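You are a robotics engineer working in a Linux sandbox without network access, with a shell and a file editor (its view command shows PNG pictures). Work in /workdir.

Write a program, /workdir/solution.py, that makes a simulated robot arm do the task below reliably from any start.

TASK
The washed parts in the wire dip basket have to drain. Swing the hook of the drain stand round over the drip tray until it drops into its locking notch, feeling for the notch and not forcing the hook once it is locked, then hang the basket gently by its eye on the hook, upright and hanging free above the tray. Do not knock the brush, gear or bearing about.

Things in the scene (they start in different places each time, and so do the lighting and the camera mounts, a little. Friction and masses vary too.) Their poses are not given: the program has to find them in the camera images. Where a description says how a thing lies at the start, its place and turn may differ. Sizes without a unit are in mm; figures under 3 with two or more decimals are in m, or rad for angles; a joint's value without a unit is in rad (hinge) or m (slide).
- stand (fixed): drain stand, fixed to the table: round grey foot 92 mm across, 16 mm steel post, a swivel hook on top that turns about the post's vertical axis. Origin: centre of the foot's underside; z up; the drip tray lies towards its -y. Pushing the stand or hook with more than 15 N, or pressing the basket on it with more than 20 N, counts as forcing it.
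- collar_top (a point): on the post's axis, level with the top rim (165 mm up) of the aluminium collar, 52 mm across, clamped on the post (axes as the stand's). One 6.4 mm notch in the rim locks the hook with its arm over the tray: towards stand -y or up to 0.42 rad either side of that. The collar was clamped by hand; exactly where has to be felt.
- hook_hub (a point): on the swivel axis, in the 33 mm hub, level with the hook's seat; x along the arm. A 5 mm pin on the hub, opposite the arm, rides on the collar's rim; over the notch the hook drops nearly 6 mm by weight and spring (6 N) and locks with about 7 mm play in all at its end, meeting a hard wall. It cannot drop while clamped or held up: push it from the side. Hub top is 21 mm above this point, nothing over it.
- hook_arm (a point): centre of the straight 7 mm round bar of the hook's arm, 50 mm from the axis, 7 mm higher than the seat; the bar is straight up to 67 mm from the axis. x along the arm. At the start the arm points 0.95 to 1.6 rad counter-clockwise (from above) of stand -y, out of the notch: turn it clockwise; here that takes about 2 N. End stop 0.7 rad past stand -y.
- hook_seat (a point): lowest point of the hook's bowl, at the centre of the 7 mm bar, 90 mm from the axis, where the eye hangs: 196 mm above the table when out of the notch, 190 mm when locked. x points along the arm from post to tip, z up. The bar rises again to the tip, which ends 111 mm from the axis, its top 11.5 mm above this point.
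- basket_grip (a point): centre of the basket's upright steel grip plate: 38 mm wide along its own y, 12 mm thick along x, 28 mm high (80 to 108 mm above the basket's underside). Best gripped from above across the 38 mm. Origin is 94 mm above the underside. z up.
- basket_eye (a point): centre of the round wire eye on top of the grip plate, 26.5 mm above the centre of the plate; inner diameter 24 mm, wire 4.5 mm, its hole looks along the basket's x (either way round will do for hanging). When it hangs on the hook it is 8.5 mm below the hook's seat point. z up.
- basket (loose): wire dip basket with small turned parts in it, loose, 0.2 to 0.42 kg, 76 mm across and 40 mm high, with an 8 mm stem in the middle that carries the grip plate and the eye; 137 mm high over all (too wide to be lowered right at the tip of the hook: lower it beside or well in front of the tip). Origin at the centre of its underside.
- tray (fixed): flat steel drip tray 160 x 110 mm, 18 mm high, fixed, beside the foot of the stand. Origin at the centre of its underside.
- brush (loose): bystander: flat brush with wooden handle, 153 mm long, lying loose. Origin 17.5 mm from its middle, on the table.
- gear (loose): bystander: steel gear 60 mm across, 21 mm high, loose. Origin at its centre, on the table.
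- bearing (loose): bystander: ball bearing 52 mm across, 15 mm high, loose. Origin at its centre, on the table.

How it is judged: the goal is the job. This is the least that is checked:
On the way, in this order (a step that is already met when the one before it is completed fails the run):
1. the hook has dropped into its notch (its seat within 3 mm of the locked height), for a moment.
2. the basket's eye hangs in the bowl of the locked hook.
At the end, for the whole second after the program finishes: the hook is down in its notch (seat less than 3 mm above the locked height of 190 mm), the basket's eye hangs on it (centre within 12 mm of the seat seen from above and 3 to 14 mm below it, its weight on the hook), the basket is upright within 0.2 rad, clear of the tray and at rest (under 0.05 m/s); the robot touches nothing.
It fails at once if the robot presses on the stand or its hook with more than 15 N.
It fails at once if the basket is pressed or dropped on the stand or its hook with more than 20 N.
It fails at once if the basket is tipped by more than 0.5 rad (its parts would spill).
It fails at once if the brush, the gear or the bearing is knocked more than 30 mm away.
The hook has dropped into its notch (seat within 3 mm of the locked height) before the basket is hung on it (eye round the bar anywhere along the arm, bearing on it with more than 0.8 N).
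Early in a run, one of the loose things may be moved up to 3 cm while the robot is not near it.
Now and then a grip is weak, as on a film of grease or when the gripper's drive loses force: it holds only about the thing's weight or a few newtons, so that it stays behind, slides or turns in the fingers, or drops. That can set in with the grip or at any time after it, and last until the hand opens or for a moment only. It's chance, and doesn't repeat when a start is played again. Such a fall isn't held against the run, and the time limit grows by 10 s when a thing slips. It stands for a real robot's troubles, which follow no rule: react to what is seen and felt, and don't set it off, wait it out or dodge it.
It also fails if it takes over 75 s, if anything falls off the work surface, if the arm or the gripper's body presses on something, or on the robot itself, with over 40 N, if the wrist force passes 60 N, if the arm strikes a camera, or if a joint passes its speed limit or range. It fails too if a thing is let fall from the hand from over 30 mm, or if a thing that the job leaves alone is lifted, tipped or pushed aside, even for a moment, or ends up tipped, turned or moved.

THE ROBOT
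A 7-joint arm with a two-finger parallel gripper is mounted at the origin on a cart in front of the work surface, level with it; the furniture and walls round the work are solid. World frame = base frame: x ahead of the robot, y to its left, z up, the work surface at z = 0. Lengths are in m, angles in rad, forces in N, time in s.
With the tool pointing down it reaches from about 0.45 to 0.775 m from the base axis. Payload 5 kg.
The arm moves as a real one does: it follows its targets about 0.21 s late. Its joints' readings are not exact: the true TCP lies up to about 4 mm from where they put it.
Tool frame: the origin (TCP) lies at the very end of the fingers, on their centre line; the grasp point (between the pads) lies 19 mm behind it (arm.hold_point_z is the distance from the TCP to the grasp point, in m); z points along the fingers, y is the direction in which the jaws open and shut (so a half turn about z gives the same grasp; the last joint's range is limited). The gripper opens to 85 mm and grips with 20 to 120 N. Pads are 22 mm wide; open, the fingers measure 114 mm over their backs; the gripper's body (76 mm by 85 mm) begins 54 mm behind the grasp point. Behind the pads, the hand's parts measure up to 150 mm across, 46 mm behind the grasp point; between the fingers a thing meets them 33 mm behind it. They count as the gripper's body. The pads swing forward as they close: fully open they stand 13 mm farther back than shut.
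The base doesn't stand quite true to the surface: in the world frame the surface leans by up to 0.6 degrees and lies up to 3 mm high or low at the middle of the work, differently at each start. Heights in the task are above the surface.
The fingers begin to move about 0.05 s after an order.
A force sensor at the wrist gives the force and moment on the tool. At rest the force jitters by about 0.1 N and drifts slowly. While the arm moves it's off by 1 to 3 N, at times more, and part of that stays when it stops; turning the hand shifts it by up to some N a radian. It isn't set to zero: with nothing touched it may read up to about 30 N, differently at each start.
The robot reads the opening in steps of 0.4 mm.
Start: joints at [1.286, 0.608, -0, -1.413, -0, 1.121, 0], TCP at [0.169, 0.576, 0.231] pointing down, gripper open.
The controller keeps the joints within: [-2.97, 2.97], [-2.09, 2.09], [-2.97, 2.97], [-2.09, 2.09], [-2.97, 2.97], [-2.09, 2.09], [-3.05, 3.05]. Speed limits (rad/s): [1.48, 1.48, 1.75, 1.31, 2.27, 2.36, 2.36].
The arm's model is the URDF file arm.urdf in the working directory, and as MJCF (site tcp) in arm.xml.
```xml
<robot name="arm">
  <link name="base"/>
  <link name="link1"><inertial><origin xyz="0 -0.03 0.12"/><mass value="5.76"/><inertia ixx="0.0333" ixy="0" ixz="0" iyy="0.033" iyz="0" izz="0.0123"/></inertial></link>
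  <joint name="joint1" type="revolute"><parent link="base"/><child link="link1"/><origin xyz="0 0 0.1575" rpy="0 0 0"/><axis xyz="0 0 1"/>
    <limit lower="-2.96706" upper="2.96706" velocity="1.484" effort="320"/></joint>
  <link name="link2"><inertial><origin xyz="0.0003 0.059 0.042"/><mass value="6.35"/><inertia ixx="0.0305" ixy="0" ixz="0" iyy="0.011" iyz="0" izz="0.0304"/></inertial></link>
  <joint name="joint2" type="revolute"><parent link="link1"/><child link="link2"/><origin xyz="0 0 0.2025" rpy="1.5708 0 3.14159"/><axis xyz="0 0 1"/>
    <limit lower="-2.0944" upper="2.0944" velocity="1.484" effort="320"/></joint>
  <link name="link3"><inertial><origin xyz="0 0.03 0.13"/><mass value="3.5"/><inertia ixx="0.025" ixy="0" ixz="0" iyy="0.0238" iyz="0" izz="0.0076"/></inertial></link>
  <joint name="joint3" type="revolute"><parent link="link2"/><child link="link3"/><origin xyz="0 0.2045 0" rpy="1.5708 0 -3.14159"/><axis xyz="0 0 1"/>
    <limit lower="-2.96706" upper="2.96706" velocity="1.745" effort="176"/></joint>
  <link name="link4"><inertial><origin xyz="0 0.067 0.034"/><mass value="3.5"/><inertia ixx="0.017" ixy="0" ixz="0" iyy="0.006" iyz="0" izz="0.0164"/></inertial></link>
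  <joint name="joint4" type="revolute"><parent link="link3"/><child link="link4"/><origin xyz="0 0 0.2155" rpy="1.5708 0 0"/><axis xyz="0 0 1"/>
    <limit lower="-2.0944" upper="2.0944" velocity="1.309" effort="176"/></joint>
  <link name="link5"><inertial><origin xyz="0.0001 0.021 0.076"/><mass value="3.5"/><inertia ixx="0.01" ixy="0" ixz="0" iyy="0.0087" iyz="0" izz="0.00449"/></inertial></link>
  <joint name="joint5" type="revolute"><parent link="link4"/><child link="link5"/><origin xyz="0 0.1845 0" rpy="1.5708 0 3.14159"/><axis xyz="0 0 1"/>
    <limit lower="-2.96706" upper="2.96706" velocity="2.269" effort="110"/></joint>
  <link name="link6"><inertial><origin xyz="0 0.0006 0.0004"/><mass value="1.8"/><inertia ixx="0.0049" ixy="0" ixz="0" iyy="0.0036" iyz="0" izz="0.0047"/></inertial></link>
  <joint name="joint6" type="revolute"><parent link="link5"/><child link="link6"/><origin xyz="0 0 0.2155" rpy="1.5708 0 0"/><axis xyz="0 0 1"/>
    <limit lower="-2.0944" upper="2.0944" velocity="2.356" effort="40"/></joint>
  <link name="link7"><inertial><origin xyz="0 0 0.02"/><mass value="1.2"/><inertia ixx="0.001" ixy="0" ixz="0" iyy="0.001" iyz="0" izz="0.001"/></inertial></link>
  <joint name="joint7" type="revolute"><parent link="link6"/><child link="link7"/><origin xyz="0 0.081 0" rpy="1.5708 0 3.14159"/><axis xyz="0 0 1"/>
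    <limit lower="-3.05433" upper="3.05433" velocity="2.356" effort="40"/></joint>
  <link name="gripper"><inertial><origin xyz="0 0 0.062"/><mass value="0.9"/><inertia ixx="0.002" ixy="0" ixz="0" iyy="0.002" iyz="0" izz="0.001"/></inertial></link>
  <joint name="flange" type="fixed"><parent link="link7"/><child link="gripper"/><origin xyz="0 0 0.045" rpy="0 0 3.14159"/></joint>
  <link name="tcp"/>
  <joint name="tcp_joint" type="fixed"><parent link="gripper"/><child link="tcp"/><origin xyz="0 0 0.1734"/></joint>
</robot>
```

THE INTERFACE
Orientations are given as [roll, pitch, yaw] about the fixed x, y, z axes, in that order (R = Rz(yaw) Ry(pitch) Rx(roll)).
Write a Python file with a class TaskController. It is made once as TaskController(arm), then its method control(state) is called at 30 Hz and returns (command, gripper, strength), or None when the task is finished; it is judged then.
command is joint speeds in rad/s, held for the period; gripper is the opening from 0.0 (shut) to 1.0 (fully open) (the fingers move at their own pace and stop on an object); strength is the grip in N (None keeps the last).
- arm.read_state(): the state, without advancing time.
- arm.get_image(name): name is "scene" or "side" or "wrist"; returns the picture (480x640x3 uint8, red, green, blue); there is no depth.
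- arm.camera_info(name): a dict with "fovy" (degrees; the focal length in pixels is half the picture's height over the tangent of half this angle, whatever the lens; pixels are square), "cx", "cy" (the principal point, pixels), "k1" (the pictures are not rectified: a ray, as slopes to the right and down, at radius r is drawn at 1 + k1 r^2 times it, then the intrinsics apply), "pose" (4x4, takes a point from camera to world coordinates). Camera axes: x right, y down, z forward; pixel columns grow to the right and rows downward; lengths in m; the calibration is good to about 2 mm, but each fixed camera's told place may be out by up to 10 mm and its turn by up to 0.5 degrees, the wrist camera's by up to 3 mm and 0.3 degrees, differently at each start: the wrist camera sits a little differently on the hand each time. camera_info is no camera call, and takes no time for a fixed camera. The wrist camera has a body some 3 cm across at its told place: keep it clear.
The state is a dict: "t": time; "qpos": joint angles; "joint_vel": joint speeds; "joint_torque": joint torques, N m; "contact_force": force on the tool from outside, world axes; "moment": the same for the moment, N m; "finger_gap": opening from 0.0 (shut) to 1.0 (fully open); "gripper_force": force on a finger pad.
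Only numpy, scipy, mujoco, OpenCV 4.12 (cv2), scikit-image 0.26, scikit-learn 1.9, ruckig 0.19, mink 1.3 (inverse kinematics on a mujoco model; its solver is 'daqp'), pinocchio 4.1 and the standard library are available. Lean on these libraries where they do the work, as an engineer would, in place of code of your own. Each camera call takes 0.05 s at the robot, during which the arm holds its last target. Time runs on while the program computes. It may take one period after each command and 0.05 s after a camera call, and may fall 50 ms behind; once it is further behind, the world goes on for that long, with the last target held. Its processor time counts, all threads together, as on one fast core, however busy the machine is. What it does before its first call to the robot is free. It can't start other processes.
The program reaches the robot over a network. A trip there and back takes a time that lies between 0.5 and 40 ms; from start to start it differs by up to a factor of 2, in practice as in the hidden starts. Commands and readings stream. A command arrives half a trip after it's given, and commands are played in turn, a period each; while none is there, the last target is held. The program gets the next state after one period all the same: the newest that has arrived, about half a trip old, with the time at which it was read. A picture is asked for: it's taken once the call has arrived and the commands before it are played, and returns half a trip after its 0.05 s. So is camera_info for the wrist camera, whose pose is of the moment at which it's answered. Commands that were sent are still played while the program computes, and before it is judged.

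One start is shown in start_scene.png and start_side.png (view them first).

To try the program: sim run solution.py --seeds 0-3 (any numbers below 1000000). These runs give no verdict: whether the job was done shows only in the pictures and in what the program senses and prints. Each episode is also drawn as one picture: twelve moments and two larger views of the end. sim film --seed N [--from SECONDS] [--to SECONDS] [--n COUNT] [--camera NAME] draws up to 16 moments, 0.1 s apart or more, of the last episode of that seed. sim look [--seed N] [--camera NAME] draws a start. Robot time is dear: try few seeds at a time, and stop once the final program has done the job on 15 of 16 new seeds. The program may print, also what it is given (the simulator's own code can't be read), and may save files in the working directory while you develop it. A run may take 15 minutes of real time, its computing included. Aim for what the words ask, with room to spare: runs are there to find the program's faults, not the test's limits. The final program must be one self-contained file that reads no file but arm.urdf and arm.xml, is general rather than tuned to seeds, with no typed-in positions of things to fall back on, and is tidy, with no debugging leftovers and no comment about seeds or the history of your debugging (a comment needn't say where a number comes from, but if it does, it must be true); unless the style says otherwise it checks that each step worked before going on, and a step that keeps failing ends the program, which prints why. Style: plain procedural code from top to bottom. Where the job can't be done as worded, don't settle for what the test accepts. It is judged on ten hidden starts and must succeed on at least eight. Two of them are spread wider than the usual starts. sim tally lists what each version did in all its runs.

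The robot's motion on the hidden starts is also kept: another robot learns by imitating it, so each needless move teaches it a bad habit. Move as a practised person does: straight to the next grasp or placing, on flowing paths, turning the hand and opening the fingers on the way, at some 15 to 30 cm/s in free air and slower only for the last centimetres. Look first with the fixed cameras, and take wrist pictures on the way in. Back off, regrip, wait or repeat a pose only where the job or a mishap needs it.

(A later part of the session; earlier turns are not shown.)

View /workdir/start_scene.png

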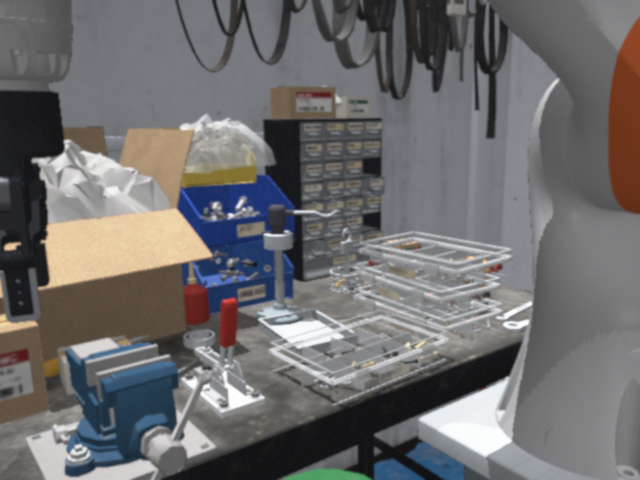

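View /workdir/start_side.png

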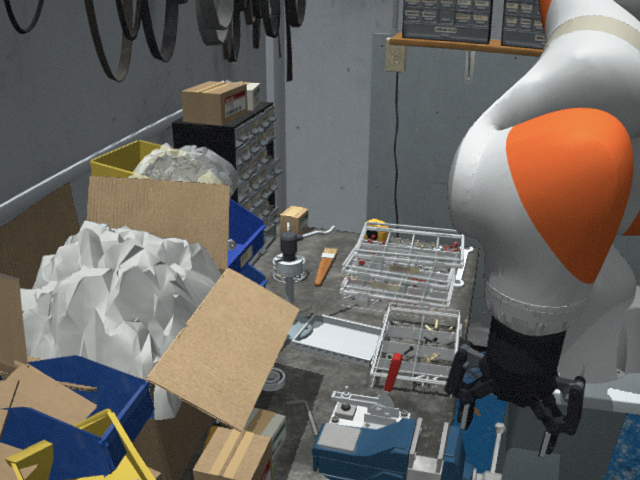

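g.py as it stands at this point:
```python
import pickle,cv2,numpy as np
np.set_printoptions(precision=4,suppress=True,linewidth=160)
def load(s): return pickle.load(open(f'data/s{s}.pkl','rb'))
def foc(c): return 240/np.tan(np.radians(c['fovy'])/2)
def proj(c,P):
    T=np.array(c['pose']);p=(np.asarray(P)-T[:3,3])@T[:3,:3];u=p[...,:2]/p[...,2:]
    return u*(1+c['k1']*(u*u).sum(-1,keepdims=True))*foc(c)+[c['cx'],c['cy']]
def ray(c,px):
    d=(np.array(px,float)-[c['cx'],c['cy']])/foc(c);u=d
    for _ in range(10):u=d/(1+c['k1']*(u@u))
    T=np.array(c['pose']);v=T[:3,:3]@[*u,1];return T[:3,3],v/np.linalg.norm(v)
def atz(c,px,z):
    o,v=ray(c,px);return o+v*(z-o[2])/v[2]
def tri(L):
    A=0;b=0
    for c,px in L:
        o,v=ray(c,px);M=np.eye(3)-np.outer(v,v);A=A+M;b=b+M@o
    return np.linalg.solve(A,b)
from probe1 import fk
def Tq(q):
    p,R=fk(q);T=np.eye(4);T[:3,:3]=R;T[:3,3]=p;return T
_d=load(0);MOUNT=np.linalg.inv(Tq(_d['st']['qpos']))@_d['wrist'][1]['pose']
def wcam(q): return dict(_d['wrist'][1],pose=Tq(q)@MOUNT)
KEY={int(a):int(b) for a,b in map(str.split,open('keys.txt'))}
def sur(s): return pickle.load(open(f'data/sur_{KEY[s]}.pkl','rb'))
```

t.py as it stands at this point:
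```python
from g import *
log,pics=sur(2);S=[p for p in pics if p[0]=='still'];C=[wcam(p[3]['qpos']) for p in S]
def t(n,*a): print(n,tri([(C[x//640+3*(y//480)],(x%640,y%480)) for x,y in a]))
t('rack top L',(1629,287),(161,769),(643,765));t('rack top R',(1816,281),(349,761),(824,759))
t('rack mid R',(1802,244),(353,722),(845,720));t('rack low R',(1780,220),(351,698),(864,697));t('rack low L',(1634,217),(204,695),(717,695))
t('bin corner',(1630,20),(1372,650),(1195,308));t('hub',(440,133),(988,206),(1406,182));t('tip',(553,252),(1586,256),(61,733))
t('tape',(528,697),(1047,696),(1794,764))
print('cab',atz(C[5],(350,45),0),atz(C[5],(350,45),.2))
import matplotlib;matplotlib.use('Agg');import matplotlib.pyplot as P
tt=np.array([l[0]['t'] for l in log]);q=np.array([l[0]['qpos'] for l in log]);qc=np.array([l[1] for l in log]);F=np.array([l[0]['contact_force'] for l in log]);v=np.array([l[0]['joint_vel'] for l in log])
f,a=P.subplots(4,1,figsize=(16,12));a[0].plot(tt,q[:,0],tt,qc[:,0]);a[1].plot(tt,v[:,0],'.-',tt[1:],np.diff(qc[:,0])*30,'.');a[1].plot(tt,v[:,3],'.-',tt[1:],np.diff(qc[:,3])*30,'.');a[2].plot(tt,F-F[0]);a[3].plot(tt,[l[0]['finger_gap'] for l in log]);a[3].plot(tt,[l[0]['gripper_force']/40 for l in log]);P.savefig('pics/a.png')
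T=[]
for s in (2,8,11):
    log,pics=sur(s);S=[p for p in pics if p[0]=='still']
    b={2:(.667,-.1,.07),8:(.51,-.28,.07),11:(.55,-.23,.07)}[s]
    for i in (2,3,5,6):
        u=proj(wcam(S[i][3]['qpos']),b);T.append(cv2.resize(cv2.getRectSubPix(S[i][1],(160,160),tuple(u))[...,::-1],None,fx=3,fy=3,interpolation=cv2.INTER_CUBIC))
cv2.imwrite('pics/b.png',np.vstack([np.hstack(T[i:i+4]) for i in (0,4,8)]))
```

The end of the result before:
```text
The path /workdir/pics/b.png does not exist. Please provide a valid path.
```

```bash
cd /workdir; cat >> g.py <<'E'
def plot(fn,panels,W=1600,H=280):
    out=[];cols=[(200,0,0),(0,150,0),(0,0,220),(0,140,200),(160,0,160),(0,0,0)]
    t0=min(min(t) for p in panels for t,_ in p);t1=max(max(t) for p in panels for t,_ in p)
    for p in panels:
        im=np.full((H,W,3),255,np.uint8);lo=min(np.min(y) for _,y in p);hi=max(np.max(y) for _,y in p)+1e-9;k=0
        X=lambda t:60+(np.array(t)-t0)/(t1-t0)*(W-70);Y=lambda y:H-20-(np.array(y)-lo)/(hi-lo)*(H-30)
        for y in np.linspace(lo,hi,6):cv2.line(im,(60,int(Y(y))),(W,int(Y(y))),(225,)*3);cv2.putText(im,'%.3g'%y,(0,int(Y(y))+4),0,.45,0)
        for t in np.linspace(t0,t1,17):cv2.line(im,(int(X(t)),0),(int(X(t)),H-20),(225,)*3);cv2.putText(im,'%.2f'%t,(int(X(t))-18,H-4),0,.45,0)
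        for t,y in p:
            for c in np.array(y).reshape(len(t),-1).T:
                cv2.polylines(im,[np.c_[X(t),Y(c)].astype(np.int32)],False,cols[k%6],1,cv2.LINE_AA);k+=1
        out.append(im)
    cv2.imwrite(fn,np.vstack(out))
E
python3 - <<'E'
s=open('/workdir/t.py').read().split('\n')
s=[l for l in s if 'matplotlib' not in l and not l.startswith("t('") and not l.startswith('print')]
s=[("plot('pics/a.png',[[(tt,q[:,0]),(tt,qc[:,0])],[(tt,v[:,0]),(tt[1:],np.diff(qc[:,0])*30)],[(tt,F-F[0])],[(tt,[l[0]['finger_gap'] for l in log]),(tt,[l[0]['gripper_force']/40 for l in log])]])" if l.startswith('f,a') else l) for l in s]
open('/workdir/t.py','w').write('\n'.join(s))
E
python3 t.py
```

View /workdir/pics/a.png

View /workdir/pics/b.png

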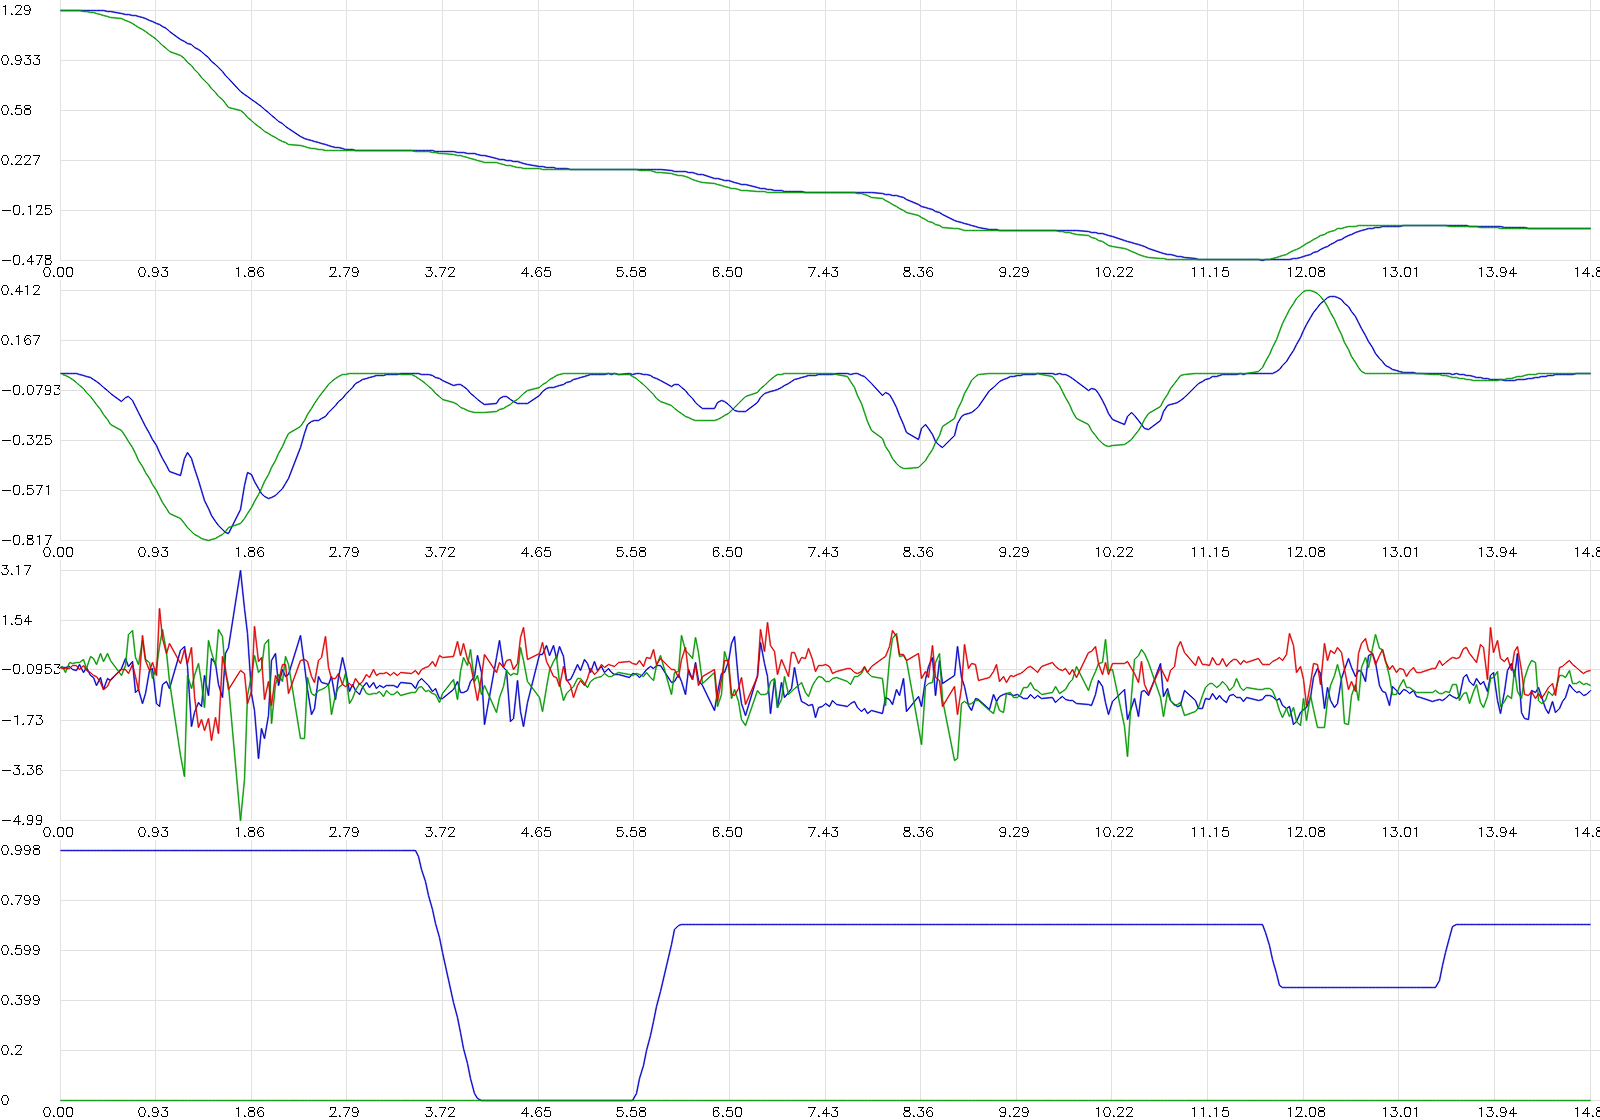

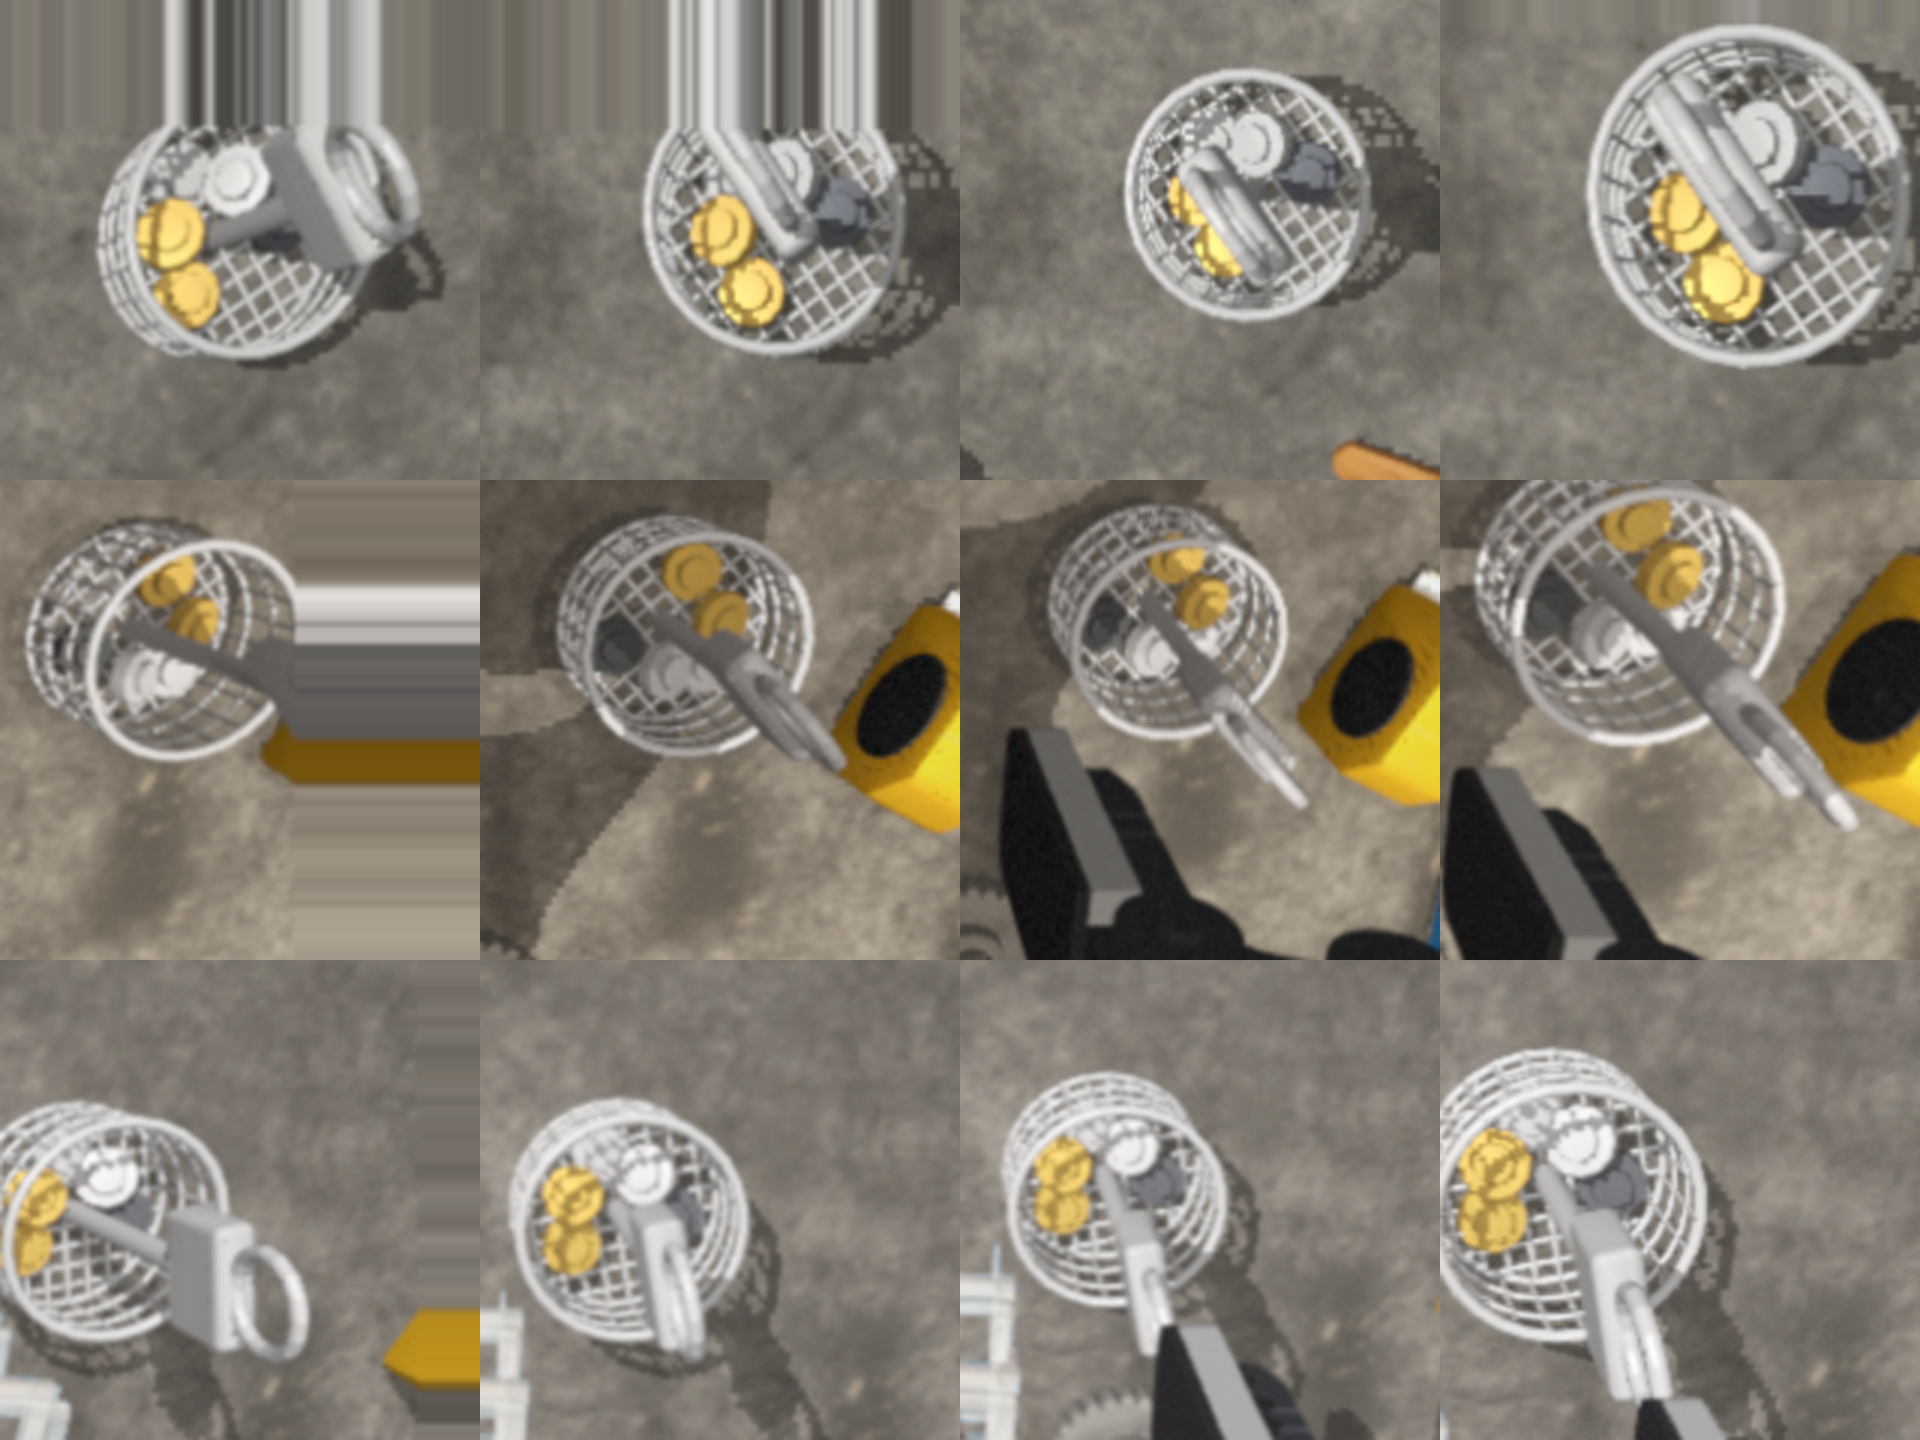

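```bash
cd /workdir; cat > t.py <<'E'
from g import *
log,pics=sur(2);S=[p for p in pics if p[0]=='still'];C=[wcam(p[3]['qpos']) for p in S]
o=np.array([.578,.1154,0]);a=-2.0;e=np.array([np.cos(a),np.sin(a),0])
def rect(im,c,o,e,r0=-.04,r1=.13,z0=.23,z1=.13):
    r,z=np.meshgrid(np.arange(r0,r1,.0002),np.arange(z0,z1,-.0002));u=proj(c,o+r[...,None]*e+z[...,None]*[0,0,1]).astype('f4')
    I=cv2.remap(im[...,::-1].copy(),u,None,cv2.INTER_CUBIC)
    for i in range(0,I.shape[1],50):I[::6,i]=(0,0,255);cv2.putText(I,'%.0f'%(r[0,i]*1e3),(i,12),0,.4,(0,255,255))
    for i in range(0,I.shape[0],50):I[i,::6]=(0,0,255);cv2.putText(I,'%.0f'%(z[i,0]*1e3),(0,i),0,.4,(0,255,255))
    return I
T=[rect(S[2][1],C[2],o,e)]
for s,px in ((5,(617,447)),(2,(1112,58))):
    d=load(s);c=d['scene'][1];oo,v=ray(c,np.array(px)%[480,360]/2+180);p=oo+v*(.585-oo[0])/v[0];e2=np.array([v[1],-v[0],0]);e2/=np.linalg.norm(e2)
    T.append(rect(d['scene'][0],c,p-[0,0,.217],e2))
x,y=np.meshgrid(np.linspace(-.25,.09,T[0].shape[1]),np.linspace(.12,-.08,T[0].shape[0]))
T.append(cv2.remap(S[0][1][...,::-1].copy(),proj(C[0],o+np.stack([x,y,x*0+.018],-1)).astype('f4'),None,cv2.INTER_CUBIC))
for i,u in ((1,(348,206)),(2,(160,180))):T.append(cv2.resize(cv2.getRectSubPix(S[i][1],(255,150),u)[...,::-1],T[0].shape[1::-1],interpolation=cv2.INTER_CUBIC))
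cv2.imwrite('pics/a.png',np.vstack([np.hstack(T[i:i+2]) for i in (0,2,4)]));print(T[0].shape)
E
python3 t.py
```

View /workdir/pics/a.png

```text
(500, 850, 3)
```

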